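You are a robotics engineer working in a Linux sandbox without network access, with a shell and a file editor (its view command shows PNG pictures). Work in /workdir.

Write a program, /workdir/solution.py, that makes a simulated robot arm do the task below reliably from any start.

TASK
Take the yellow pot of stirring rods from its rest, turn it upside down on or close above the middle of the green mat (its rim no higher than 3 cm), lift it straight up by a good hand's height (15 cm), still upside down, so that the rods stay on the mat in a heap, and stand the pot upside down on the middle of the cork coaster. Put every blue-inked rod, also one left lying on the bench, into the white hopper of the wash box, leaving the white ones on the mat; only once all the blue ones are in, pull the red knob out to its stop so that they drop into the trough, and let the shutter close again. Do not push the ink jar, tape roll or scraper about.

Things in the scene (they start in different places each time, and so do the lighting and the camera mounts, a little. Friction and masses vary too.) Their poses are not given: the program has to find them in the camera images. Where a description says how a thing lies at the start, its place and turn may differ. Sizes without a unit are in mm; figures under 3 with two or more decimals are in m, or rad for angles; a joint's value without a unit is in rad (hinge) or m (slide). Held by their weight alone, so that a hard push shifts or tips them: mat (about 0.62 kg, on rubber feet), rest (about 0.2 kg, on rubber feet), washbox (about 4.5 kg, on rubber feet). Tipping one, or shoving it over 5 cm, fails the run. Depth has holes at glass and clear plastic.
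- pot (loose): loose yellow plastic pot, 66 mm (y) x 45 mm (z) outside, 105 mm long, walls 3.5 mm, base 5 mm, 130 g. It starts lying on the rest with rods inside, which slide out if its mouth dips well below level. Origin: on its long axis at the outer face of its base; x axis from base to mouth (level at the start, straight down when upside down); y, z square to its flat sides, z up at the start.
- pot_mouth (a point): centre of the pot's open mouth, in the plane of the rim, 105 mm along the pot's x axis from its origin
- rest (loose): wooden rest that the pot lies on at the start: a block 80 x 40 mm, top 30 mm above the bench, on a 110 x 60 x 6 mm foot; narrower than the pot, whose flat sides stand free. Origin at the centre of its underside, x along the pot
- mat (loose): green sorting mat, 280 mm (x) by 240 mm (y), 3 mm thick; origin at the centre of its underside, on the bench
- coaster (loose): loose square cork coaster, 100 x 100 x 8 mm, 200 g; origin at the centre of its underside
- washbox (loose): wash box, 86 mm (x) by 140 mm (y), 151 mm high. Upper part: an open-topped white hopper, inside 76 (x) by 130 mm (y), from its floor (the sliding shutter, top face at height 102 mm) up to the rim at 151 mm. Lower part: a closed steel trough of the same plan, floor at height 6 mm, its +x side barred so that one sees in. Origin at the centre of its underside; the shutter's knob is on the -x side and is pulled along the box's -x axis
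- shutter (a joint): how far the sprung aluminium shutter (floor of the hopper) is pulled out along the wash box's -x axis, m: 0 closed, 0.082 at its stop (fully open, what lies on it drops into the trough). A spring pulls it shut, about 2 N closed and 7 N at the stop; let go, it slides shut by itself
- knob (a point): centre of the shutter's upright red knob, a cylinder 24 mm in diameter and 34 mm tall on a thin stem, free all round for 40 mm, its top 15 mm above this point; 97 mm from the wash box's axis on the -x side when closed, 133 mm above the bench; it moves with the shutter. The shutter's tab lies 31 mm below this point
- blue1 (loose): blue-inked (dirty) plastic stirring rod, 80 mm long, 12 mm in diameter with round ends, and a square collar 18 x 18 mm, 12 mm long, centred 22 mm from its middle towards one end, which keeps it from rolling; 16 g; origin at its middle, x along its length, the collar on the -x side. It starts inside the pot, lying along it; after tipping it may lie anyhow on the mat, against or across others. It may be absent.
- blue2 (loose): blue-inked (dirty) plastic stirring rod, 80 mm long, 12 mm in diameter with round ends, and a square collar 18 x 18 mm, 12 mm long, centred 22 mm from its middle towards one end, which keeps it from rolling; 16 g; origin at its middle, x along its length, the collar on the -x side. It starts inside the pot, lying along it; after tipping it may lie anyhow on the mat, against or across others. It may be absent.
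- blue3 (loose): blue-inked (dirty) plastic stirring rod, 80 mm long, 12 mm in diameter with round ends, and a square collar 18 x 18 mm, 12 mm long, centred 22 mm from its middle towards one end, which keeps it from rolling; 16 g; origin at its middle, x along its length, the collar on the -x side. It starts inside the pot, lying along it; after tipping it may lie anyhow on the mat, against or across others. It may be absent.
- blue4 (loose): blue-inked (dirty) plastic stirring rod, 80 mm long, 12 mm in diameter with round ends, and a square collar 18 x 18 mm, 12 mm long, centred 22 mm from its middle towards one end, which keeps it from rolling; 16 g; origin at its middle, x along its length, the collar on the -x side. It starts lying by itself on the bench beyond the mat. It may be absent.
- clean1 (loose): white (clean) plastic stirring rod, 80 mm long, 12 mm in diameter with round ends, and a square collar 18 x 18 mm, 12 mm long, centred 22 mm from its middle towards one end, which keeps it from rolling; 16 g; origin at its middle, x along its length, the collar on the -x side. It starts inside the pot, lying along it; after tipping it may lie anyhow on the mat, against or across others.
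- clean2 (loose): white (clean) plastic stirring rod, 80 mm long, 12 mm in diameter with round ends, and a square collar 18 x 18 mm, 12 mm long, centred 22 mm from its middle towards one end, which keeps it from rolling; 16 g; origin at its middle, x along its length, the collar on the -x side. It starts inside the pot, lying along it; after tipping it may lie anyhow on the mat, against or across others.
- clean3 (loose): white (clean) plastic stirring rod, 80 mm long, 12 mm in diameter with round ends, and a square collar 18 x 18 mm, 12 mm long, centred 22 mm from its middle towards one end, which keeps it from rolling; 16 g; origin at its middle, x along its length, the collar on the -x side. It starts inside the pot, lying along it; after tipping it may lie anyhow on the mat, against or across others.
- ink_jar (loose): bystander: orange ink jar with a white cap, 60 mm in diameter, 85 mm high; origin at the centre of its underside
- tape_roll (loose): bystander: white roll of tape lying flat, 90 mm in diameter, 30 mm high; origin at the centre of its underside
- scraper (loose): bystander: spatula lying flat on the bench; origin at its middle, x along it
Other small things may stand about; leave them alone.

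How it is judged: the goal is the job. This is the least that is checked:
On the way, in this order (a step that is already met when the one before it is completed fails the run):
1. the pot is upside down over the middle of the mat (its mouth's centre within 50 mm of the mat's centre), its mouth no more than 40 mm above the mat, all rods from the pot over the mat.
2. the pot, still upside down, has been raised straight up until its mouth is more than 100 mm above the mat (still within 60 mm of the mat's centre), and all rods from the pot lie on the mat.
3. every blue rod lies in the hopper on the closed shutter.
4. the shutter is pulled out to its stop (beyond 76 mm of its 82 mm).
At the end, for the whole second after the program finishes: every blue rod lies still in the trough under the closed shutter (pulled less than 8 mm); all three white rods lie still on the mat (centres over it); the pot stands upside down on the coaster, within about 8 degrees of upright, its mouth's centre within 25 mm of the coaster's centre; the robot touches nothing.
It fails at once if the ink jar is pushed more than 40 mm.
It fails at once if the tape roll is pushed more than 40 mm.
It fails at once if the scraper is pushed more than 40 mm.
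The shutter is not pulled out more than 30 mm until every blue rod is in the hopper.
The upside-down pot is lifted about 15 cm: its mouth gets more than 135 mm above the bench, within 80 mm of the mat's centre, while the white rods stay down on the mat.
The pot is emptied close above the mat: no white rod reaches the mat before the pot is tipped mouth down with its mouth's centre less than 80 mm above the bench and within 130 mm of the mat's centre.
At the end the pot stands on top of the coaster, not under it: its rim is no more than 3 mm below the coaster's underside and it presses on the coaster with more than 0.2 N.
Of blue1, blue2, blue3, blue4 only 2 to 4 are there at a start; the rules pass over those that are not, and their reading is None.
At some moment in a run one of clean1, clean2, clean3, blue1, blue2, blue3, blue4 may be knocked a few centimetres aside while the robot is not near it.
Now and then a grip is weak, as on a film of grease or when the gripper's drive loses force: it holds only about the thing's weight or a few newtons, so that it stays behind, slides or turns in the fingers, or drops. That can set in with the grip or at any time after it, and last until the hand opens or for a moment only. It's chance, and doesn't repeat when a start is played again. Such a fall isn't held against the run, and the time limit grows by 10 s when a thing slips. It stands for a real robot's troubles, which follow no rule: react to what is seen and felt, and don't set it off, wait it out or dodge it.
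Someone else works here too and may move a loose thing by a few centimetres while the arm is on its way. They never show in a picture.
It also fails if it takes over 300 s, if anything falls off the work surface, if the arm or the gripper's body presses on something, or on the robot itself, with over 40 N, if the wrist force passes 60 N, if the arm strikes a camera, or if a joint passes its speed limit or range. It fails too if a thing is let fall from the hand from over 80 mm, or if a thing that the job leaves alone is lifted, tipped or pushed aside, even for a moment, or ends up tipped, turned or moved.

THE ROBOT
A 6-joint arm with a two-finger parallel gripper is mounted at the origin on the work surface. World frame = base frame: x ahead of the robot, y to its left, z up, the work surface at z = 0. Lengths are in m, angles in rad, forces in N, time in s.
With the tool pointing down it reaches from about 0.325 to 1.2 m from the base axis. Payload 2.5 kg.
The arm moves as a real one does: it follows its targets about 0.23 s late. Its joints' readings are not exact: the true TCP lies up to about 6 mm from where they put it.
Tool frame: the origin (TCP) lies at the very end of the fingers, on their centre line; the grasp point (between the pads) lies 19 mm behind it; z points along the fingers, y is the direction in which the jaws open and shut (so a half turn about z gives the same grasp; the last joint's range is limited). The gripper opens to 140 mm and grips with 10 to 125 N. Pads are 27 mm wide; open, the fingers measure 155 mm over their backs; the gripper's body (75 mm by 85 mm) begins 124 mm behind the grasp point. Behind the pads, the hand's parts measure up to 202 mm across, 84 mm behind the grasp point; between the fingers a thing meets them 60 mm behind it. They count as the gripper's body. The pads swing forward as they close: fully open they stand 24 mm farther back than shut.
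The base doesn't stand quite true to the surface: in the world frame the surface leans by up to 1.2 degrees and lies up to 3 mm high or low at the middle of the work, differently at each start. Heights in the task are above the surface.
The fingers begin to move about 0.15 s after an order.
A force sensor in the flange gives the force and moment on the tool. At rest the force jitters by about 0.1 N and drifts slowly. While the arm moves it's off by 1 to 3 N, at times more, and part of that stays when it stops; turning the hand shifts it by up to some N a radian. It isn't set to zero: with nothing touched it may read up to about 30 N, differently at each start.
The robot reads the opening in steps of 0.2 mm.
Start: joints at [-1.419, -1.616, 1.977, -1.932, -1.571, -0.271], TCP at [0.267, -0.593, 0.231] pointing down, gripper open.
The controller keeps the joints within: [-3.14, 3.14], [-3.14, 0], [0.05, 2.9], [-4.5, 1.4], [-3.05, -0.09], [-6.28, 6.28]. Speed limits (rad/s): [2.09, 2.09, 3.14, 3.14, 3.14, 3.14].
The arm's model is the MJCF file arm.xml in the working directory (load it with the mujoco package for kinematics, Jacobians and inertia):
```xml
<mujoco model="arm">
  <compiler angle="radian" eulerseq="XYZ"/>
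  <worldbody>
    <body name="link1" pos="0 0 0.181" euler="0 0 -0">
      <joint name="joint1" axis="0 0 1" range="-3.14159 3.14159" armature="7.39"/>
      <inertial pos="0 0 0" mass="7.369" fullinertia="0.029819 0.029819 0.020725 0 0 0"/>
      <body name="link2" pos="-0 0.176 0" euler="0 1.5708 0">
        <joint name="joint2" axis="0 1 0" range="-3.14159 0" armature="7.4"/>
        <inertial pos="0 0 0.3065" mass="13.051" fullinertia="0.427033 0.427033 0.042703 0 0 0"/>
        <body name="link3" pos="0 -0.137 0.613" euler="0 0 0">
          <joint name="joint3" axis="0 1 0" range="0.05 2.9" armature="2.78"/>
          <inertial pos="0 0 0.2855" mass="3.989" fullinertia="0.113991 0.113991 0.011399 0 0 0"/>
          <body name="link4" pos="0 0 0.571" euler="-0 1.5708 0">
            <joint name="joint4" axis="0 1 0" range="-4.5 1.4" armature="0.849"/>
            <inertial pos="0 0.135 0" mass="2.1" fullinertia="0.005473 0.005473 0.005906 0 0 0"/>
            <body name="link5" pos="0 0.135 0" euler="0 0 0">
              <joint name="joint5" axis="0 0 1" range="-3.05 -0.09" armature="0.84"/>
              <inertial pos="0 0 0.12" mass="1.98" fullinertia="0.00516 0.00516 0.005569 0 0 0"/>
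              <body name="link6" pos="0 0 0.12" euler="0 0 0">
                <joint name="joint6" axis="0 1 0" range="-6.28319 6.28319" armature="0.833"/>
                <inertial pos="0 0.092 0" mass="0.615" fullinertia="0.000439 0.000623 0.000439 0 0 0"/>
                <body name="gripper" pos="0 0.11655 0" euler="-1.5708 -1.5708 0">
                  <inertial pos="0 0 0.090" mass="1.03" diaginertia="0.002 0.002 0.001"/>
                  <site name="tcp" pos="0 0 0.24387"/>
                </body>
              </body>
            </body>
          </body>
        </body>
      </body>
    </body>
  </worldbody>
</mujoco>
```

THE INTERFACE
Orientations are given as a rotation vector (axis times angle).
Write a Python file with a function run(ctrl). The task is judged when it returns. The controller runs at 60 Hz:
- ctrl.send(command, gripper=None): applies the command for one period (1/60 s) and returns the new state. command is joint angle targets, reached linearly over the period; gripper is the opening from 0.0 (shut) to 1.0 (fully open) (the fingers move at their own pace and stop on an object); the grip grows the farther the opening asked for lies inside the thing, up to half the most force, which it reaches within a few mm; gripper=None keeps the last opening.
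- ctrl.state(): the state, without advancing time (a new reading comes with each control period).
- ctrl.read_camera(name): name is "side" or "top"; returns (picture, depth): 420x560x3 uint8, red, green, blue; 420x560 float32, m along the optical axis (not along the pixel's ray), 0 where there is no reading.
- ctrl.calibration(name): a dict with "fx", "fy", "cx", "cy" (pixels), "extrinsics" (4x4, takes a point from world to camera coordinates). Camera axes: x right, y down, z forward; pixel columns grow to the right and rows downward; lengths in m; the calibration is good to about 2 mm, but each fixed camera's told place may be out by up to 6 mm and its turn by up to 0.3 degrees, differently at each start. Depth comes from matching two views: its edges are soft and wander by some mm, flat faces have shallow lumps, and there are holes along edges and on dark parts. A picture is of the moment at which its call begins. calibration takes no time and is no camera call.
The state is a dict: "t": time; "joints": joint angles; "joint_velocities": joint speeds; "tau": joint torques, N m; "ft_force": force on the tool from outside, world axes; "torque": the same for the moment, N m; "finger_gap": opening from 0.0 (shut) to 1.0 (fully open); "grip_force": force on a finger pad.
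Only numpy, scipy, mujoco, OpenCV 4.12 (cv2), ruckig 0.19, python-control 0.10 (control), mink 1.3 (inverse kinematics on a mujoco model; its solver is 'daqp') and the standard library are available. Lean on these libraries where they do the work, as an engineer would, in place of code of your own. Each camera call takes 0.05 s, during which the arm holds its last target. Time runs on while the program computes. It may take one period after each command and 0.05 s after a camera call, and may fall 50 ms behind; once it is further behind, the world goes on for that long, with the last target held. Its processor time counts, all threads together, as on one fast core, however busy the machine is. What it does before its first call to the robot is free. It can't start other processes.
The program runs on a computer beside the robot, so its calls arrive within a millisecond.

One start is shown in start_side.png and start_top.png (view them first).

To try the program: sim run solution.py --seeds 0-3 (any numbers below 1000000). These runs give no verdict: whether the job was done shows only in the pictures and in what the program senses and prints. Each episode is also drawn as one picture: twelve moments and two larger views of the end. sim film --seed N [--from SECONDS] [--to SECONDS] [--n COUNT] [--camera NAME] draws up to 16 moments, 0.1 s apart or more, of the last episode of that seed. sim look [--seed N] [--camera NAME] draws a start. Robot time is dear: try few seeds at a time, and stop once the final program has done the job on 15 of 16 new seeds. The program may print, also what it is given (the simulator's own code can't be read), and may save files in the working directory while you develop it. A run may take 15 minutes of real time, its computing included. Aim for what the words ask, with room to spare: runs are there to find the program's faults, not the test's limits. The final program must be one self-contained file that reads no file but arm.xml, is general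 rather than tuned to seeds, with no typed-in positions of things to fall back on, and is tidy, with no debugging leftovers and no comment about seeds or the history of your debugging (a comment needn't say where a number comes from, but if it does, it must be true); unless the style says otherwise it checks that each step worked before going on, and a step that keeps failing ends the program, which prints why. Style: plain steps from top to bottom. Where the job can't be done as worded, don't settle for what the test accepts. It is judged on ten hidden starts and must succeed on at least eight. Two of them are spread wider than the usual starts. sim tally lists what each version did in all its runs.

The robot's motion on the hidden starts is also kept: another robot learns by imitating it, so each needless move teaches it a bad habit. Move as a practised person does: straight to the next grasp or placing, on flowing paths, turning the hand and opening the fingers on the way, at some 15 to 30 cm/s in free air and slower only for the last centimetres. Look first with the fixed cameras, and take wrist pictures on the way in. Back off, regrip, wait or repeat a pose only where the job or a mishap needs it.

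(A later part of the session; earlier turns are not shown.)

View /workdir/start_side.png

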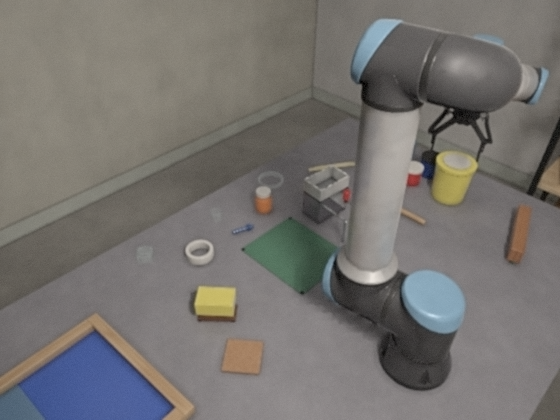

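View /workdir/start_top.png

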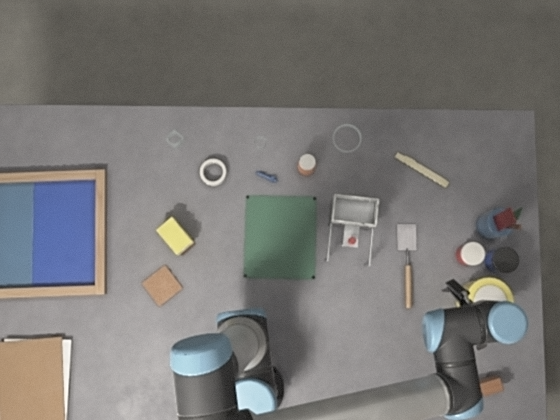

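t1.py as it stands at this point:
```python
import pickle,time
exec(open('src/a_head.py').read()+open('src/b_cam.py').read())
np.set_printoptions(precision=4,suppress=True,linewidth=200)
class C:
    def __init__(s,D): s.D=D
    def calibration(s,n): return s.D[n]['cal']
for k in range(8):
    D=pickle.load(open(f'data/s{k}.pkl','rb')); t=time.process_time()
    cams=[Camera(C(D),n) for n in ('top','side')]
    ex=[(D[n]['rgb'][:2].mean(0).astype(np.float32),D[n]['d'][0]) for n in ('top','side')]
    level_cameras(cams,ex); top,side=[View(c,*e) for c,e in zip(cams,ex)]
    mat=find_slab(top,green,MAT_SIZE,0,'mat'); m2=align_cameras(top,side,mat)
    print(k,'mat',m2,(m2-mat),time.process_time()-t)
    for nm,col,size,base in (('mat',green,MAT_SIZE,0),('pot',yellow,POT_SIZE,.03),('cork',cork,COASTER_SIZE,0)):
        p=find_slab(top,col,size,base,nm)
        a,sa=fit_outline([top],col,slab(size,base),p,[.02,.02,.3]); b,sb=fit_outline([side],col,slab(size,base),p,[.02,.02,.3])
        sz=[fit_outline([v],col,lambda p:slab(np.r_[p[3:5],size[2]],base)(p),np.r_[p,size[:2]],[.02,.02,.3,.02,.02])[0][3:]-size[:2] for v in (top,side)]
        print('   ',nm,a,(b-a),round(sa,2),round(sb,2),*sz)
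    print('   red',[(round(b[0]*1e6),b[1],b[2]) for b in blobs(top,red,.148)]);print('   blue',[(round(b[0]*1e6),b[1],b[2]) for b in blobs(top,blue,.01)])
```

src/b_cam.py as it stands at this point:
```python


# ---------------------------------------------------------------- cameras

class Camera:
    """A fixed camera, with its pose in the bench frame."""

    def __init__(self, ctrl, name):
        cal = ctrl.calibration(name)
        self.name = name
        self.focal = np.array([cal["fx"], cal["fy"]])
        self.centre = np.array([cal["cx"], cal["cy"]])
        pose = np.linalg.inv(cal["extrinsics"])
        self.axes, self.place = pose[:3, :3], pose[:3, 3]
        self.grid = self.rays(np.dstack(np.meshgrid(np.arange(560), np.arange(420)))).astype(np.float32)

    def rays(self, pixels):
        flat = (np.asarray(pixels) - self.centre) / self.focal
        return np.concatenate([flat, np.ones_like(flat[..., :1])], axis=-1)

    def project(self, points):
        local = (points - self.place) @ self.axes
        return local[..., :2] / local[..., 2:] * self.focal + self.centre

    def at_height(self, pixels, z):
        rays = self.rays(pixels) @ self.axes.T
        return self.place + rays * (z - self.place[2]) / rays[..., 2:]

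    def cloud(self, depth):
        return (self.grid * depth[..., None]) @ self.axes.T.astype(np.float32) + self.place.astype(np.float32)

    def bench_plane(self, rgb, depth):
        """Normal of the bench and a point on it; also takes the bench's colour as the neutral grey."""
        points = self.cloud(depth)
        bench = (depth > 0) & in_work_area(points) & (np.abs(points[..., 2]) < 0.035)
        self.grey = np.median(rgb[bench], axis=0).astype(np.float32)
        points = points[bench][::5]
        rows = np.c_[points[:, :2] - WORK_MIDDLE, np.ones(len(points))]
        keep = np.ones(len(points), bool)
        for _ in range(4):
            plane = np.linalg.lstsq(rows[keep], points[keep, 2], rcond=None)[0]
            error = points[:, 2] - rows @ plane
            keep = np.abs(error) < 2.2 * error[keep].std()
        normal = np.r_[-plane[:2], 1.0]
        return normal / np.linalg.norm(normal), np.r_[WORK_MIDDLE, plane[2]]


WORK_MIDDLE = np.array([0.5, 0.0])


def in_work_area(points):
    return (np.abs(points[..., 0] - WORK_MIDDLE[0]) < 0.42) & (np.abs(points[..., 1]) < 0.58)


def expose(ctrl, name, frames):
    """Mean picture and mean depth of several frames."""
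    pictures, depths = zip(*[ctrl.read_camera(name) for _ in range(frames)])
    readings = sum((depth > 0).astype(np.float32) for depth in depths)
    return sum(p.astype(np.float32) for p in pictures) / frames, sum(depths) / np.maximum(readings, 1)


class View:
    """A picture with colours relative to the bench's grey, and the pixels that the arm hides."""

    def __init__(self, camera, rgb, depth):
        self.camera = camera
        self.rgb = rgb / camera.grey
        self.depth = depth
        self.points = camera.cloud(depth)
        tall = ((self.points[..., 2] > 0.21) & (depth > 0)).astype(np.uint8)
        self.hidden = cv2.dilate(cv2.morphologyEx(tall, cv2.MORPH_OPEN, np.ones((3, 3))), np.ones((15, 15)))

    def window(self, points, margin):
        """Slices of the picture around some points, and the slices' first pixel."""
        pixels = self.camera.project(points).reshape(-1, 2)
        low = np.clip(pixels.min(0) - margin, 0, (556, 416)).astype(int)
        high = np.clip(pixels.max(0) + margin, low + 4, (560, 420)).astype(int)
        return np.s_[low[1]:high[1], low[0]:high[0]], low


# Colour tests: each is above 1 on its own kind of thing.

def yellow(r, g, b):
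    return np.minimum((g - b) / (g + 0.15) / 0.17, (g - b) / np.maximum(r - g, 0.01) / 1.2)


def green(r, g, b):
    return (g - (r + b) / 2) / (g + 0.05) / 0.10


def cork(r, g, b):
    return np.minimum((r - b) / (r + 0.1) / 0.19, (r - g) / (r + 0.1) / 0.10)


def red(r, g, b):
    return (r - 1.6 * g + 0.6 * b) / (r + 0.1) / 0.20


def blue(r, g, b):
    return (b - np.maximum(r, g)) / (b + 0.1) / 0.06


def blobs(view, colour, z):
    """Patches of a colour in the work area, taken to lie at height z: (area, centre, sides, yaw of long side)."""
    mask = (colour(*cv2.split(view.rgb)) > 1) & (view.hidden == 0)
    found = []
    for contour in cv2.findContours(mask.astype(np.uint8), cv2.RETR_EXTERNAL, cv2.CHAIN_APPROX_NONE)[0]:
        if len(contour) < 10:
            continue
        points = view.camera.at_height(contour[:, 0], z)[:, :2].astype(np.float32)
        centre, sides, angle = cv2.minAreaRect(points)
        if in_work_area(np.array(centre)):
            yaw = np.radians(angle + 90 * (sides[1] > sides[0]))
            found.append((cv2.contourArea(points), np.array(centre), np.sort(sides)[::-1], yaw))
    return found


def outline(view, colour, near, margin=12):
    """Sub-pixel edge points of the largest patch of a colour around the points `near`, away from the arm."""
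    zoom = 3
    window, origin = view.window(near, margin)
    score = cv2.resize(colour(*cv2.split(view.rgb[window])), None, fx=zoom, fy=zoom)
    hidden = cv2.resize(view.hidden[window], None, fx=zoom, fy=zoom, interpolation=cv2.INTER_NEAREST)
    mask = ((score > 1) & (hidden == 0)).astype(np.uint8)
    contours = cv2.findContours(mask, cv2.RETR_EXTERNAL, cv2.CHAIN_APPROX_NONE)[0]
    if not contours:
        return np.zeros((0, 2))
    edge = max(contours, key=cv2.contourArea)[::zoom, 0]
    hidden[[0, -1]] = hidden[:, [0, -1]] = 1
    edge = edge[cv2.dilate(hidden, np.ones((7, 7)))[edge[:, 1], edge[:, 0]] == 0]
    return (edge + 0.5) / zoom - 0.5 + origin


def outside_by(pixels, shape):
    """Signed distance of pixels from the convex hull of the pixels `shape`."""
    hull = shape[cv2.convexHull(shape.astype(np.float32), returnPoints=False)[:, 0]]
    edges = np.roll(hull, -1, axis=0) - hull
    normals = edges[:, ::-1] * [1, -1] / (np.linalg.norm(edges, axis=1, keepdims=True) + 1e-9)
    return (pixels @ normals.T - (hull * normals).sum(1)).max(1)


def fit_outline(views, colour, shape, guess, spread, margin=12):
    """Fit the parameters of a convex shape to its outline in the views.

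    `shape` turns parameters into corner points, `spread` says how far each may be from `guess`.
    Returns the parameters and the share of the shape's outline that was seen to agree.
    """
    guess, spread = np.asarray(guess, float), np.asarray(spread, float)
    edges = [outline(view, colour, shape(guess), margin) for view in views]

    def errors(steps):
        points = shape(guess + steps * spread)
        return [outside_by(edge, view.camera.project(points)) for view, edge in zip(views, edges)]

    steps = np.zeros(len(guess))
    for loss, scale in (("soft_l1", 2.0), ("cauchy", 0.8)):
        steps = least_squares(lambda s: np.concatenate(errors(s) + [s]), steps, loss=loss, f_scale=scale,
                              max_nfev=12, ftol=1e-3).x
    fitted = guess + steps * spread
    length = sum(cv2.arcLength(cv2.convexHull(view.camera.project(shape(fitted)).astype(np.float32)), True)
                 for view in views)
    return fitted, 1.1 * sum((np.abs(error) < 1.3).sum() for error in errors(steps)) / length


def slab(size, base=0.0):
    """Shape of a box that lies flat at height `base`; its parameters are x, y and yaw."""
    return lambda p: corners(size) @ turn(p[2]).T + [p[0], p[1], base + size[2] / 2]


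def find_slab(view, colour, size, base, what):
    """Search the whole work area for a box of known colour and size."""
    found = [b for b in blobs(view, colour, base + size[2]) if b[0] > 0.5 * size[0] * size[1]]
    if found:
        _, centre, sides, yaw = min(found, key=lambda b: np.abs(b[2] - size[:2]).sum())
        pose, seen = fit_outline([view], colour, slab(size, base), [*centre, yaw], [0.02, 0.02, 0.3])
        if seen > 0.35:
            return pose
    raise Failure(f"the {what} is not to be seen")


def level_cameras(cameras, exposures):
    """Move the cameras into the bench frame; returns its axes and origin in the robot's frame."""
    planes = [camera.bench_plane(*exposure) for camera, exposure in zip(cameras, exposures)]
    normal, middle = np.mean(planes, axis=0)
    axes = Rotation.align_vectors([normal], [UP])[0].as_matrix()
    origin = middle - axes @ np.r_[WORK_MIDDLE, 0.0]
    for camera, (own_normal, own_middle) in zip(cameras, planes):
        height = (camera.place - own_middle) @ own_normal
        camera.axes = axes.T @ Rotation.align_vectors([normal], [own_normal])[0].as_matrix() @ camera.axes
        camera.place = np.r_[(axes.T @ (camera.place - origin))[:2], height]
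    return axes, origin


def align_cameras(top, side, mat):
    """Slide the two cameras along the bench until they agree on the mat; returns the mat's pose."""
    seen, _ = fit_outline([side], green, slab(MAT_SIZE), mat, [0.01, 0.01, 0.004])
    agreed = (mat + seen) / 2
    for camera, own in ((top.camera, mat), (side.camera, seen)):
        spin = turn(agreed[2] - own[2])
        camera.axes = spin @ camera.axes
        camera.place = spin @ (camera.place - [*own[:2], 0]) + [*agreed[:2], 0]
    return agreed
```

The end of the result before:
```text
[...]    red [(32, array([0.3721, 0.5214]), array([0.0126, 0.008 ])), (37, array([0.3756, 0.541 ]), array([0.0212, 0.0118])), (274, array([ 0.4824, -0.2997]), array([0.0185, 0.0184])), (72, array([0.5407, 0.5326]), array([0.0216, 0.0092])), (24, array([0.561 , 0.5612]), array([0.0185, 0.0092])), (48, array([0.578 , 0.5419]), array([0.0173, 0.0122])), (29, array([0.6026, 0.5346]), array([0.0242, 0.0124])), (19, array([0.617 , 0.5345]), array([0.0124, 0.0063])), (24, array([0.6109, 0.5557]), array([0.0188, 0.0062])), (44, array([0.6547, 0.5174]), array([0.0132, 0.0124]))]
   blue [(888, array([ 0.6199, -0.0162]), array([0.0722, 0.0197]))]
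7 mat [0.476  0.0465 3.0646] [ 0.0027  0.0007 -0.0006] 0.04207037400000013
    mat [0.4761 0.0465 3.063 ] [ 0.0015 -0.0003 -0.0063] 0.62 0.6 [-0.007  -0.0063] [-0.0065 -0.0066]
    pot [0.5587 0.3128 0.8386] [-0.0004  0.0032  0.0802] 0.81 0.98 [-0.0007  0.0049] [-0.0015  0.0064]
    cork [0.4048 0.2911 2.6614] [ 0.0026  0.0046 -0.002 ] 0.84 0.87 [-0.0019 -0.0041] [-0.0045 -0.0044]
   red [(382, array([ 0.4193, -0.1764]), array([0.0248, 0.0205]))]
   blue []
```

```bash
cd /workdir; python - <<'E'
s=open('src/b_cam.py').read()
s=s.replace('''    mask = ((score > 1) & (hidden == 0)).astype(np.uint8)
    contours = cv2.findContours(mask, cv2.RETR_EXTERNAL, cv2.CHAIN_APPROX_NONE)[0]
    if not contours:
        return np.zeros((0, 2))
    edge = max(contours, key=cv2.contourArea)[::zoom, 0]
''','''    inside = score[(score > 1) & (hidden == 0)]
    if len(inside) < 10 * zoom ** 2:
        return np.zeros((0, 2))
    mask = ((score > 0.5 * np.percentile(inside, 65)) & (hidden == 0)).astype(np.uint8)
    edge = max(cv2.findContours(mask, cv2.RETR_EXTERNAL, cv2.CHAIN_APPROX_NONE)[0], key=cv2.contourArea)[::zoom, 0]
''')
s=s.replace("/ (g + 0.05) / 0.10","/ (g + 0.05) / 0.07")
open('src/b_cam.py','w').write(s)
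E
python t1.py | grep -v -e red -e blue
```

```text
0 mat [0.497  0.1064 2.9986] [-0.0027  0.0022  0.0049] 0.07557349199999996
    mat [0.497  0.1064 2.9986] [-0.0001 -0.0002  0.0049] 1.04 0.66 [-0.0036 -0.0035] [-0.0071 -0.005 ]
    pot [0.5206 0.3222 0.9768] [-0.0057 -0.0012 -0.0002] 0.69 0.81 [-0.001   0.0075] [0.004  0.0068]
    cork [0.3494 0.374  1.1639] [ 0.0007 -0.0007 -0.0146] 0.93 0.94 [-0.0015 -0.0005] [-0.001  -0.0026]
1 mat [ 0.5818 -0.0735  0.1338] [ 0.0033 -0.0051  0.    ] 0.06308035599999995
    mat [ 0.5818 -0.0735  0.1338] [ 0.     -0.      0.0001] 1.05 0.9 [-0.0024 -0.0021] [-0.0027 -0.0029]
    pot [0.5066 0.2964 0.7401] [-0.0031  0.0058 -0.0006] 0.62 0.71 [0.0058 0.0086] [0.0051 0.0087]
    cork [0.3711 0.3593 0.0596] [ 0.0002  0.0011 -0.007 ] 1.06 0.87 [0.0048 0.0028] [0.0023 0.0018]
2 mat [ 0.4553 -0.1087  3.0208] [-0.0003 -0.0024  0.0031] 0.06392831500000007
    mat [ 0.4553 -0.1087  3.0208] [-0.0001  0.0001  0.0057] 1.06 0.54 [-0.0024 -0.0027] [-0.0058 -0.0035]
    pot [0.5367 0.2033 0.2414] [ 0.0049  0.0037 -0.0134] 0.86 0.71 [0.0072 0.0052] [0.0008 0.0069]
    cork [0.3503 0.3143 1.0779] [0.0038 0.003  0.0012] 0.94 1.0 [0.0032 0.0017] [ 0.0026 -0.    ]
3 mat [ 0.4914 -0.      0.0238] [-0.0014  0.0019  0.    ] 0.05417554899999999
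    mat [ 0.4914 -0.      0.0242] [-0.  0.  0.] 1.07 0.73 [-0.0007 -0.0012] [-0.0042 -0.0047]
    pot [0.521  0.2193 0.2942] [ 0.0004  0.0017 -0.023 ] 0.99 0.88 [0.0048 0.0029] [-0.0047  0.0041]
    cork [0.51   0.4004 0.215 ] [ 0.0002 -0.0006  0.0002] 1.02 0.83 [ 0.0002 -0.0012] [-0.0017 -0.0029]
4 mat [ 0.4137 -0.076   3.0154] [ 0.0024 -0.004   0.0015] 0.05623001799999994
    mat [ 0.4137 -0.076   3.0154] [0.     0.0001 0.0049] 0.99 0.53 [-0.0049 -0.0038] [-0.006  -0.0038]
    pot [0.5728 0.3771 0.5495] [-0.0009  0.003   0.0091] 0.87 0.72 [-0.0003  0.0025] [-0.0008  0.0065]
    cork [0.421  0.2753 0.0842] [0.0005 0.0035 0.0082] 1.03 0.85 [ 0.0009 -0.0005] [-0.0011 -0.0014]
5 mat [0.419  0.1067 3.072 ] [-0.0001 -0.      0.0068] 0.05279471899999999
    mat [0.419  0.1067 3.072 ] [0.     0.     0.0012] 0.97 0.8 [-0.0046 -0.0045] [-0.0028 -0.0032]
    pot [0.3986 0.3414 0.4711] [0.0016 0.0029 0.0035] 0.91 0.71 [0.0051 0.0032] [-0.0019  0.0056]
    cork [0.6764 0.2072 1.1771] [ 0.0009 -0.0007 -0.0085] 0.97 0.97 [0.0018 0.0023] [0.0022 0.0008]
6 mat [0.4466 0.0519 3.1075] [-0.0022  0.0025 -0.0002] 0.05094014000000002
    mat [0.4466 0.0519 3.1075] [-0.     -0.     -0.0011] 1.05 0.73 [-0.003  -0.0027] [-0.004  -0.0042]
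    pot [0.5366 0.3109 0.5232] [ 0.0031  0.0004 -0.0444] 0.91 0.57 [0.0068 0.0024] [-0.0026  0.011 ]
    cork [0.6529 0.2297 2.0299] [-0.0012  0.0026 -0.0158] 0.94 0.83 [ 0.     -0.0006] [ 0.0392 -0.0009]
7 mat [0.4756 0.0465 3.062 ] [ 0.0042  0.002  -0.    ] 0.049396070999999875
    mat [0.4756 0.0465 3.062 ] [ 0.      0.     -0.0001] 1.06 0.74 [-0.0019 -0.0018] [-0.0036 -0.0036]
    pot [0.5602 0.3142 0.8345] [-0.0032  0.0003  0.0832] 0.77 0.9 [-0.0002  0.0052] [-0.001   0.0073]
    cork [0.4063 0.2928 2.6772] [-0.0004  0.0013 -0.0046] 0.94 0.98 [0.003 0.001] [0.     0.0003]
```

```bash
cd /workdir; python - <<'E'
s=open('src/b_cam.py').read()
s=s.replace('''    return (edge + 0.5) / zoom - 0.5 + origin
''','''    if not len(edge):
        return np.zeros((0, 2))

    # Colour is blurred more than brightness, so each point is moved to the step in its whole colour profile.
    down, right = np.gradient(cv2.GaussianBlur(mask.astype(np.float32), (0, 0), zoom))
    outward = -np.c_[right[edge[:, 1], edge[:, 0]], down[edge[:, 1], edge[:, 0]]]
    outward /= np.linalg.norm(outward, axis=1, keepdims=True) + 1e-9
    edge = (edge + 0.5) / zoom - 0.5 + origin
    across = np.linspace(-2.5, 2.5, 11)
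    profiles = view.sample(edge[:, None] + across[:, None] * outward[:, None])
    profiles -= profiles[:, -1:]
    share = np.einsum("ntc,nc->nt", profiles, profiles[:, 0]) / ((profiles[:, :1] ** 2).sum(2) + 1e-6)
    return edge + outward * (across[0] + np.trapezoid(np.clip(share, 0, 1), across))[:, None]
''')
s=s.replace('''    def window(self''','''    def sample(self, pixels):
        return cv2.remap(self.rgb, pixels.astype(np.float32), None, cv2.INTER_LINEAR)

    def window(self''')
open('src/b_cam.py','w').write(s)
E
python t1.py | grep -v -e red -e blue
```

```text
0 mat [0.4955 0.1061 2.9956] [-0.0036  0.0021  0.0022] 0.07323381200000001
    mat [0.4955 0.1061 2.9956] [-0.     -0.      0.0008] 1.05 0.87 [0.0017 0.0016] [-0.0014 -0.0008]
    pot [0.5198 0.3214 1.0084] [-0.001  -0.003  -0.0148] 0.85 1.08 [-0.0041  0.0005] [0.     0.0005]
    cork [0.3481 0.3749 1.1282] [ 0.0009 -0.0012  0.0332] 0.64 0.96 [0.0053 0.0068] [0.0016 0.0013]
1 mat [ 0.5812 -0.0729  0.1345] [ 0.0026 -0.004  -0.    ] 0.05960982699999984
    mat [ 0.5812 -0.0729  0.1345] [ 0.     -0.     -0.0001] 1.05 0.9 [0.0044 0.0044] [0.0023 0.003 ]
    pot [0.5041 0.2993 0.7857] [ 0.0016 -0.0018  0.005 ] 1.0 1.09 [-0.0011  0.0002] [-0.0008  0.0019]
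    cork [0.3693 0.3625 0.0533] [ 0.0045 -0.0057  0.0003] 1.06 0.7 [-0.0032 -0.0052] [-0.005  -0.0052]
2 mat [ 0.4564 -0.1081  3.0185] [ 0.0011 -0.0013  0.002 ] 0.05278588000000006
    mat [ 0.4564 -0.1081  3.0185] [ 0.0001 -0.      0.0028] 1.06 0.57 [0.003  0.0023] [0.0006 0.0022]
    pot [0.5408 0.2068 0.2442] [-0.0002 -0.0016 -0.0087] 1.0 0.98 [-0.002  -0.0021] [0.0003 0.0005]
    cork [0.3524 0.3185 1.0926] [ 0.0012 -0.0025 -0.0366] 0.9 0.94 [-0.0047 -0.0039] [-0.003  -0.0049]
3 mat [0.4908 0.0006 0.0251] [-0.0015  0.0026 -0.0011] 0.04830148200000006
    mat [0.4908 0.0006 0.0251] [-0.0001  0.     -0.002 ] 1.07 0.74 [0.0042 0.0036] [ 0.0016 -0.0003]
    pot [0.523  0.2218 0.2711] [-0.001  -0.0031  0.0146] 0.93 0.88 [-0.0013 -0.004 ] [-0.0011  0.0007]
    cork [0.5106 0.3999 0.2399] [-0.0028 -0.     -0.0284] 0.86 0.84 [0.0072 0.0047] [0.0038 0.0013]
4 mat [ 0.4145 -0.0744  3.0133] [ 0.0036 -0.0025  0.0006] 0.05189826999999991
    mat [ 0.4145 -0.0744  3.0133] [ 0.     -0.      0.0016] 1.03 0.56 [0.0017 0.0025] [0.0015 0.0029]
    pot [0.5708 0.3781 0.5552] [-0.0013  0.      0.0036] 1.06 0.95 [-0.0011 -0.0042] [-0.      0.0005]
    cork [0.4218 0.2788 0.082 ] [-0.0028  0.0004  0.0099] 0.97 0.85 [ 0.003  -0.0001] [0.0016 0.0018]
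5 mat [0.4186 0.1073 3.0755] [-0.0009  0.0008  0.0006] 0.046503932000000026
    mat [0.4186 0.1073 3.0755] [-0.     0.     0.001] 1.0 0.82 [0.0025 0.0023] [0.002 0.001]
    pot [0.399  0.3441 0.4602] [ 0.001  -0.0015  0.0071] 0.82 0.93 [-0.0035 -0.0039] [-0.0036  0.0007]
    cork [0.6763 0.2098 1.1731] [ 0.0052 -0.0046 -0.028 ] 0.78 0.88 [-0.0063 -0.0054] [-0.0037 -0.0075]
6 mat [0.4462 0.0528 3.1051] [-0.0025  0.0036 -0.0016] 0.04706062200000005
    mat [0.4462 0.0528 3.1051] [-0.      0.     -0.0016] 1.06 0.75 [0.0014 0.0012] [0.0004 0.0003]
    pot [0.535  0.3121 0.5399] [ 0.0018 -0.0019 -0.0044] 1.17 1.03 [-0.0007 -0.0042] [-0.0017  0.0011]
    cork [0.6528 0.2317 2.0536] [-0.0008  0.0001 -0.0355] 0.89 0.81 [-0.0002  0.006 ] [0.0241 0.0029]
7 mat [0.4748 0.0472 3.0613] [ 0.0038  0.0029 -0.0002] 0.04828237099999999
    mat [0.4748 0.0472 3.0613] [ 0.      0.     -0.0002] 1.06 0.75 [0.0034 0.0035] [0.0021 0.0012]
    pot [0.5603 0.3145 0.87  ] [-0.0003 -0.0017  0.0196] 0.87 0.99 [-0.0024 -0.0002] [-0.0023  0.0024]
    cork [0.4049 0.2955 2.7049] [-0.0018 -0.0011 -0.0513] 0.78 0.94 [0.0045 0.0051] [0.0039 0.0031]
```

```bash
cd /workdir; cat > src/c_arm.py <<'E'


# ---------------------------------------------------------------- motion

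class Stroke:
    """One jerk-limited movement; `shift` turns progress (0 to 1) into a change of hand pose."""

    def __init__(self, shift, start, length, speed, acceleration):
        profile = ruckig.InputParameter(1)
        profile.current_position, profile.target_position = [0.0], [1.0]
        profile.max_velocity = [speed / length]
        profile.max_acceleration = [acceleration / length]
        profile.max_jerk = [6 * acceleration / length]
        self.timing = ruckig.Trajectory(1)
        ruckig.Ruckig(1).calculate(profile, self.timing)
        self.shift, self.start, self.end = shift, start, start + self.timing.duration

    def at(self, clock):
        return self.shift(self.timing.at_time(np.clip(clock - self.start, 0, self.timing.duration))[0][0])


class Arm:
    """Moves the hand along overlapping strokes, which add up to a flowing path."""

    def __init__(self, ctrl, bench_axes, bench_origin):
        self.ctrl = ctrl
        self.axes, self.origin = bench_axes, bench_origin
        self.model = mujoco.MjModel.from_xml_path("arm.xml")
        self.data = mujoco.MjData(self.model)
        self.state = ctrl.state()
        self.joints = np.array(self.state["joints"])
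        self.bias = np.zeros(5)  # true hand pose minus the pose that the joints tell
        self.gap_order = MAX_GAP
        self.clock = 0.0
        self.strokes = []
        self.base = self.order = self.goal = np.zeros(5)
        self.base = self.order = self.goal = self.pose
        self.forces = [self.state["ft_force"]]
        self.last_send = time.process_time()

    def forward(self, joints):
        self.data.qpos[:] = joints
        mujoco.mj_kinematics(self.model, self.data)
        return self.data.site_xpos[0], self.data.site_xmat[0].reshape(3, 3)

    def inverse(self, pose, joints, rounds=3):
        place, axes = self.axes @ pose[:3] + self.origin, self.axes @ hand_axes(pose)
        jacobian = np.zeros((6, 6))
        for _ in range(rounds):
            now, now_axes = self.forward(joints)
            mujoco.mj_comPos(self.model, self.data)
            mujoco.mj_jacSite(self.model, self.data, jacobian[:3], jacobian[3:], 0)
            error = np.r_[place - now, cv2.Rodrigues(axes @ now_axes.T)[0][:, 0]]
            change = np.linalg.solve(jacobian.T @ jacobian + 1e-6 * np.eye(6), jacobian.T @ error)
            joints = joints + change / max(1.0, np.abs(change).max() / 0.3)
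        return joints

    @property
    def pose(self):
        """Where the hand is now."""
        place, axes = self.forward(self.state["joints"])
        axes = self.axes.T @ axes
        yaw = nearest_angle(np.arctan2(axes[0, 1], -axes[1, 1]), self.order[3], 2 * np.pi)
        tilt = np.arctan2(axes[:, 2] @ heading(yaw), -axes[2, 2])
        return np.r_[self.axes.T @ (place - self.origin), yaw, tilt] + self.bias

    @property
    def aim(self):
        """Where the hand will be after the strokes under way."""
        return self.goal + self.bias

    @property
    def gap(self):
        return self.state["finger_gap"] * MAX_GAP

    @property
    def time_left(self):
        return max([stroke.end - self.clock for stroke in self.strokes] + [0.0])

    def force(self, samples=3):
        return self.axes.T @ np.mean(self.forces[-samples:], axis=0)

    def step(self):
        self.clock += DT
        while self.strokes and self.strokes[0].end <= self.clock:
            self.base = self.base + self.strokes.pop(0).shift(1.0)
        self.order = self.base + sum(stroke.at(self.clock) for stroke in self.strokes)
        self.joints = self.inverse(self.order, self.joints)
        self.state = self.ctrl.send(self.joints, float(np.clip(self.gap_order / MAX_GAP, 0, 1)))
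        self.forces = self.forces[-30:] + [self.state["ft_force"]]
        self.last_send = time.process_time()

    def keep_moving(self):
        """Called from long computations, so that the arm goes on meanwhile."""
        if time.process_time() - self.last_send > 0.009:
            self.step()

    def wait(self, seconds):
        for _ in range(round(seconds / DT)):
            self.step()

    def follow(self, shift, length, speed, acceleration, overlap):
        """Queue a stroke that begins `overlap` seconds before those under way end."""
        start = self.clock + max(self.time_left - overlap, 0.0)
        self.strokes.append(Stroke(shift, start, max(length, 1e-4), speed, acceleration))
        self.goal = self.goal + shift(1.0)

    def go(self, pose, speed=0.28, overlap=0.0):
        """Queue a straight stroke to a pose."""
        change = pose - self.aim
        length = max(np.linalg.norm(change[:3]), 0.2 * np.linalg.norm(change[3:]))
        self.follow(lambda s: s * change, length, speed, 0.9, overlap)

    def run(self, until=0.0):
        """Carry on until the strokes have only `until` seconds left."""
        while self.time_left > until:
            self.step()

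    def settle(self):
        """Carry on until the hand has come to rest at its aim."""
        self.run()
        for _ in range(45):
            if np.abs((self.pose - self.aim) * [1, 1, 1, 0.1, 0.1]).max() < 0.0008:
                break
            self.step()

    def halt(self, pose):
        """Drop the strokes under way and hold a pose close by."""
        self.strokes, self.base, self.goal = [], self.order, self.order
        change = pose - self.aim
        self.follow(lambda s: s * change, max(np.linalg.norm(change[:3]), 1e-3), 0.1, 3.0, 0.0)
E
cat > src/rec.py <<'E'

import pickle as _pk
class Rec:
    def __init__(s,c): s.c=c; s.log=[]; s.pics=[]; s.tag=''; s.notes=[]
    def send(s,q,g=None):
        st=s.c.send(q,g); s.log.append((st,np.array(q),g)); return st
    def state(s): return s.c.state()
    def calibration(s,n): return s.c.calibration(n)
    def read_camera(s,n):
        st=s.c.state(); p=s.c.read_camera(n); s.pics.append((n,s.tag,st,p[0],p[1])); return p
    def save(s,name):
        cal={n:s.c.calibration(n) for n in ('top','side')}
        key='%d'%(abs(cal['top']['extrinsics'][0,0])*1e6)
        _pk.dump(dict(log=s.log,pics=s.pics,cal=cal,notes=s.notes),open(f'/workdir/data/{name}_{key}.pkl','wb')); print('saved',name,key)
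E
cat > src/x1.py <<'E'

def job(ctrl):
    cams=[Camera(ctrl,n) for n in ('top','side')]
    ex=[expose(ctrl,n,2) for n in ('top','side')]
    fr=level_cameras(cams,ex); top,side=[View(c,*e) for c,e in zip(cams,ex)]
    mat=align_cameras(top,side,find_slab(top,green,MAT_SIZE,0,'mat'))
    top,side=[View(c,*e) for c,e in zip(cams,ex)]
    pot=find_slab(top,yellow,POT_SIZE,.03,'pot'); co=find_slab(top,cork,COASTER_SIZE,0,'coaster')
    arm=Arm(ctrl,*fr)
    def snap(tag,n=1):
        ctrl.tag=tag
        for c in ('top','side'): expose(ctrl,c,n)
        arm.state=ctrl.state(); ctrl.notes.append((tag,arm.state['t'],arm.pose,arm.gap))
    yaw=nearest_angle(pot[2],np.arctan2(pot[1],pot[0]))
    for phi in np.radians([40,35,30,25,20,15,10]):
        g=np.r_[pot[:2],.0525]-.02*heading(yaw); P=np.r_[g,yaw,phi]; P[:3]+=GRASP_BACK*hand_axes(P)[:,2]
        if arm.inverse(P,arm.joints,30)[2]<2.74: break
    print(mat,pot,co,np.degrees(phi))
    arm.gap_order=.11
    arm.go(raised(P,.18)); arm.run(1.5); snap('way'); arm.go(raised(P,.07),overlap=.9); arm.settle(); snap('above',2)
    v=View(cams[1],*expose(ctrl,'side',1)); p2,seen=fit_outline([v],yellow,slab(POT_SIZE,.03),pot,[.02,.02,.3],20); print('pot again',p2-pot,seen)
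    if np.linalg.norm(p2[:2]-pot[:2])>.008: P[:2]+=p2[:2]-pot[:2]; P[3]+=p2[2]-pot[2]; yaw=P[3]; arm.go(raised(P,.07))
    arm.go(P,.15); arm.settle(); snap('around',2)
    arm.gap_order=.058; arm.wait(1.0); snap('grip',2); print('gap',arm.gap,arm.state['grip_force'])
    # pot frame: mouth centre relative to TCP
    off=np.array([.0525+.02,0,0])-turn(0,phi)@[0,0,-GRASP_BACK]
    def hp(mouth,yaw,dip): return np.r_[mouth-turn(yaw,-dip)@off,yaw,phi-dip]
    arm.go(raised(P,.05),.2)
    y2=yaw
    arm.go(hp(np.r_[mat[:2],.10],y2,-.1),.22,overlap=.3)
    arm.go(hp(np.r_[mat[:2],.05],y2,0),.15,overlap=.5); arm.settle(); snap('level')
    f=lambda s: hp(np.r_[mat[:2],.05-.03*s],y2,s*np.pi/2); 
    arm.follow(lambda s:f(s)-f(0),np.pi/2,1.3,3.5,0); arm.settle(); arm.wait(.2); snap('inverted',2)
    arm.go(raised(arm.aim,.15),.12); arm.settle(); snap('lifted',2)
    y3=y2
    arm.go(hp(np.r_[co[:2],.13],y3,np.pi/2)); arm.go(hp(np.r_[co[:2],.025],y3,np.pi/2),.2,overlap=.5); arm.settle(); snap('overco',2)
    def touch(depth,speed,thr):
        f0=arm.force(6); arm.go(raised(arm.aim,-depth),speed)
        while arm.time_left>0:
            arm.step()
            if arm.force(1)[2]-f0[2]>thr:
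                print('touch',arm.state['t'],arm.pose,arm.order); arm.halt(arm.pose); break
        arm.wait(.6); print(arm.force()-f0, arm.pose)
    touch(.035,.015,2.5)
    arm.gap_order=.1; arm.wait(.6); snap('released',4)
    A=arm.aim.copy(); A[:3]-=.05*hand_axes(A)[:,2]; arm.go(raised(A,.06)); arm.run(.2)
    arm.gap_order=.03
    T=np.r_[mat[:2],0]+turn(nearest_angle(mat[2],0))@[.1,.08,0]
    arm.go(np.r_[T[:2],.15,0,0],overlap=.2); arm.run(1.0); snap('towards',1); arm.go(np.r_[T[:2],.06,0,0],.2,overlap=.4); arm.settle(); snap('hover',2)
    arm.go(np.r_[T[:2],.018,0,0],.1); arm.settle(); touch(.035,.015,2.5); snap('touched',2)
    arm.go(raised(arm.aim,.006),.1); arm.settle(); arm.gap_order=0; arm.wait(.7); snap('shut',2)
    arm.gap_order=.04; arm.go(np.r_[T[:2],.05,1.2,0]); arm.settle(); snap('turned',2)
    arm.go(raised(arm.aim,.17)); arm.go(np.r_[.55,-.3,.23,0,0],overlap=.3); arm.settle(); snap('away',6)
def run(ctrl):
    np.set_printoptions(precision=4,suppress=True)
    r=Rec(ctrl)
    try: job(r)
    finally: r.save('x1')
E
cat src/a_head.py src/b_cam.py src/c_arm.py src/rec.py src/x1.py > exp.py; time sim run exp.py --seeds 0-2
```

```text
seed 0: stopped at 7.34 s: the program stopped with an error, or used up its computing time (7.34 s, 0.06 s of it while the program computed)
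  peaks (forces smoothed over 0.04 s; joint_speed as a share of its limit): {'wrist_N': 5.89, 'joint_speed': 0.45}
  printed:
    Traceback (most recent call last):
      File "/workdir/exp.py", line 483, in run
        try: job(r)
             ~~~^^^
      File "/workdir/exp.py", line 454, in job
        arm.go(raised(P,.05),.2)
        ~~~~~~^^^^^^^^^^^^^^^^^^
      File "/workdir/exp.py", line 393, in go
        self.follow(lambda s: s * change, length, speed, 0.9, overlap)
        ~~~~~~~~~~~^^^^^^^^^^^^^^^^^^^^^^^^^^^^^^^^^^^^^^^^^^^^^^^^^^^
      File "/workdir/exp.py", line 386, in follow
        self.strokes.append(Stroke(shift, start, max(length, 1e-4), speed, acceleration))
                            ~~~~~~^^^^^^^^^^^^^^^^^^^^^^^^^^^^^^^^^^^^^^^^^^^^^^^^^^^^^^
      File "/workdir/exp.py", line 296, in __init__
        ruckig.Ruckig(1).calculate(profile, self.timing)
        ~~~~~~~~~~~~~~~~~~~~~~~~~~^^^^^^^^^^^^^^^^^^^^^^
    ruckig.RuckigError: 
    [ruckig] error in step 1, dof: 0 input: 
    inp.current_position = [0]
    inp.current_velocity = [0]
    inp.current_acceleration = [0]
    inp.target_position = [1]
    inp.target_velocity = [0]
    inp.target_acceleration = [0]
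    inp.max_velocity = [3.999999999999999]
    inp.max_acceleration = [17.99999999999999]
    inp.max_jerk = [108]
    inp.max_position = [inf]
    inp.min_position = [-inf]
    
    [0.4954 0.1059 2.995 ] [0.5199 0.3211 1.0072] [0.3482 0.3748 1.1282] 40.0
    pot again [-0.001  -0.0024 -0.0029] 0.9485288222940401
    gap 0.06486 62.64806382358074
    saved x1 7326
seed 1: stopped at 34.30 s: the program stopped with an error, or used up its computing time (34.3 s, 0.05 s of it while the program computed)
  peaks (forces smoothed over 0.04 s; joint_speed as a share of its limit): {'wrist_N': 56.16, 'joint_speed': 0.44}
  printed:
    Traceback (most recent call last):
      File "/workdir/exp.py", line 484, in run
        finally: r.save('x1')
                 ~~~~~~^^^^^^
      File "/workdir/exp.py", line 426, in save
        _pk.dump(dict(log=s.log,pics=s.pics,cal=cal,notes=s.notes),open(f'/workdir/data/{name}_{key}.pkl','wb')); print('saved',name,key)
        ~~~~~~~~^^^^^^^^^^^^^^^^^^^^^^^^^^^^^^^^^^^^^^^^^^^^^^^^^^^^^^^^^^^^^^^^^^^^^^^^^^^^^^^^^^^^^^^^^^^^^^^^
    OSError: [Errno 27] File too large
    [ 0.581  -0.073   0.1345] [0.5039 0.2992 0.7859] [0.3691 0.3623 0.0448] 35.0
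    pot again [ 0.0014 -0.0019 -0.0057] 0.9603939312061002
    gap 0.065048 62.69167050719261
    touch 19.5333 [ 0.3581  0.3513  0.0775  0.7859 -0.96  ] [ 0.3581  0.3513  0.0741  0.7859 -0.9599]
    [-0.335  -0.4828  3.9318] [ 0.3581  0.3513  0.0776  0.7859 -0.96  ]
    touch 26.7667 [0.6694 0.0197 0.0107 0.     0.0001] [0.6694 0.0197 0.0073 0.     0.    ]
    [-3.8727 -0.5517  6.1928] [0.6695 0.0197 0.0108 0.     0.0003]
seed 2: stopped at 33.82 s: the program stopped with an error, or used up its computing time (33.82 s, 0.05 s of it while the program computed)
  peaks (forces smoothed over 0.04 s; joint_speed as a share of its limit): {'wrist_N': 52.36, 'joint_speed': 0.59}; upsets: ['mat was moved 19 mm at 8.4 s']
  printed:
    Traceback (most recent call last):
      File "/workdir/exp.py", line 484, in run
        finally: r.save('x1')
                 ~~~~~~^^^^^^
      File "/workdir/exp.py", line 426, in save
        _pk.dump(dict(log=s.log,pics=s.pics,cal=cal,notes=s.notes),open(f'/workdir/data/{name}_{key}.pkl','wb')); print('saved',name,key)
        ~~~~~~~~^^^^^^^^^^^^^^^^^^^^^^^^^^^^^^^^^^^^^^^^^^^^^^^^^^^^^^^^^^^^^^^^^^^^^^^^^^^^^^^^^^^^^^^^^^^^^^^^
    OSError: [Errno 27] File too large
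    [ 0.4561 -0.1082  3.019 ] [0.5404 0.2068 0.2447] [0.3519 0.3183 1.0928] 29.999999999999996
    pot again [ 0.0002 -0.0014  0.0055] 0.719311948753992
    gap 0.06486 63.05541157722473
    touch 19.25 [ 0.3359  0.3144  0.0649  0.2447 -1.0472] [ 0.3359  0.3144  0.0615  0.2447 -1.0472]
    [0.3921 0.2251 5.2281] [ 0.3359  0.3144  0.065   0.2447 -1.0473]
    touch 26.5667 [ 0.5652 -0.0411  0.007  -0.      0.0001] [ 0.5651 -0.041   0.0035  0.      0.    ]
    [ 1.9782 -1.7599  1.1985] [ 0.5656 -0.0413  0.0072 -0.      0.0009]
seed 0 drawn, picture: /workdir/pics/film_11_0.png
seed 1 drawn, picture: /workdir/pics/film_11_1.png
seed 2 drawn, picture: /workdir/pics/film_11_2.png
3 run

real	1m10.512s
user	0m0.033s
sys	0m0.000s
```

View /workdir/pics/film_11_1.png

```bash
cd /workdir; ls -la data | grep x1; sim film --seed 1 --from 11 --to 16 --n 16 --camera side
```

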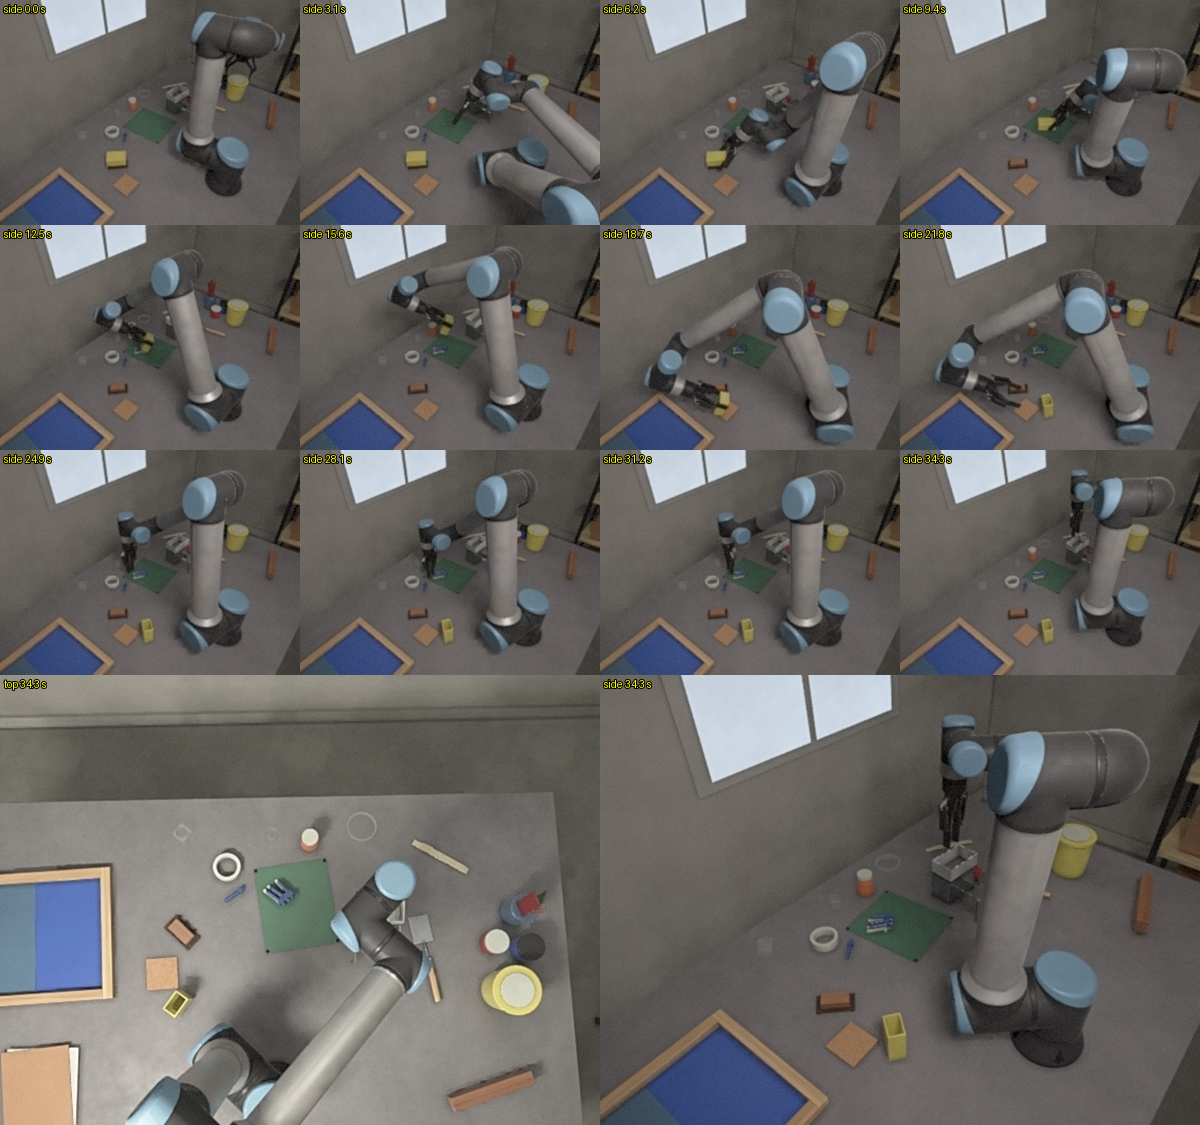

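```text
-rw-r--r-- 1 agent agent 67108864 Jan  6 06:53 x1_14462.pkl
-rw-r--r-- 1 agent agent 67108864 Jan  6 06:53 x1_20054.pkl
-rw-r--r-- 1 agent agent 31473956 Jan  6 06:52 x1_7326.pkl
picture: /workdir/pics/part_0_1.png
```

View /workdir/pics/part_0_1.png

```bash
cd /workdir; sim film --seed 1 --from 18 --to 21.5 --n 12 --camera side
```

View /workdir/pics/film_11_2.png

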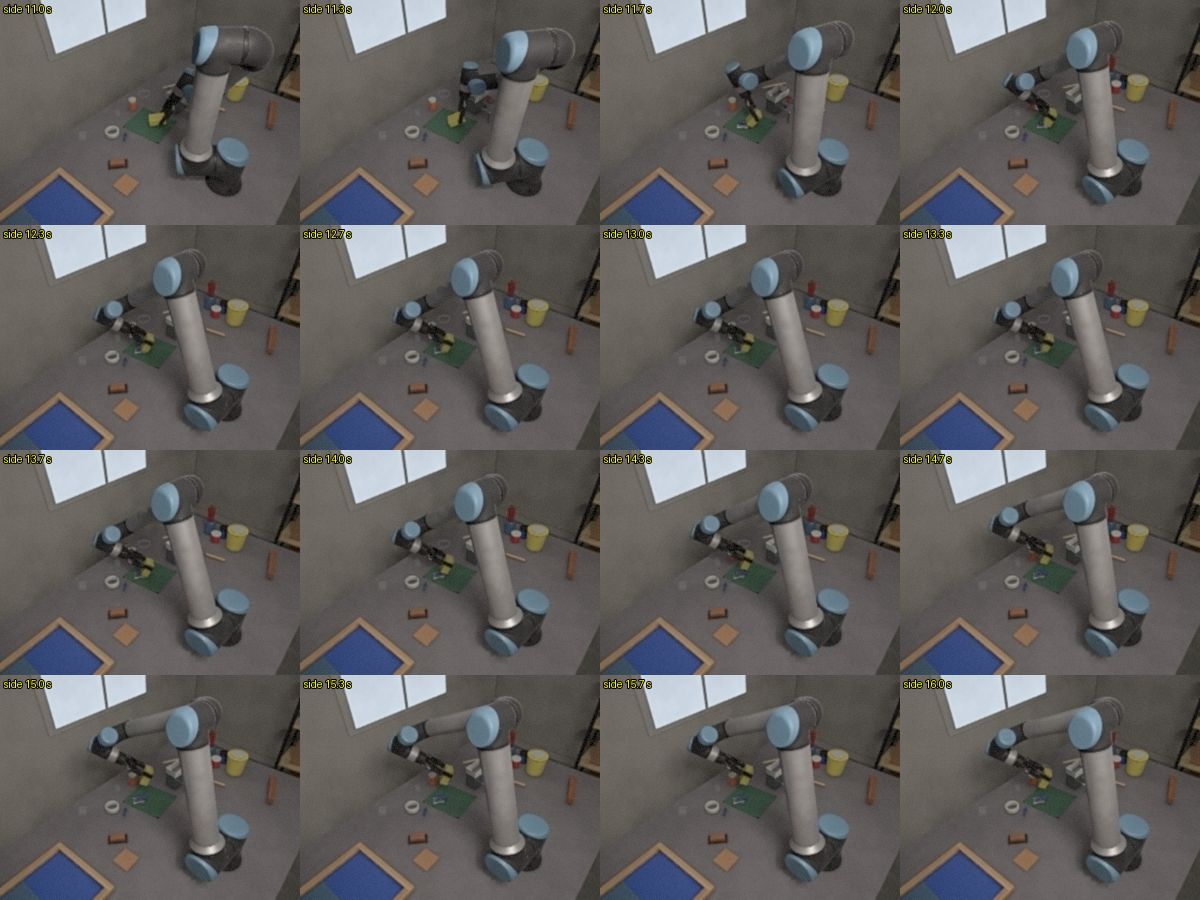

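```text
picture: /workdir/pics/part_1_1.png
```

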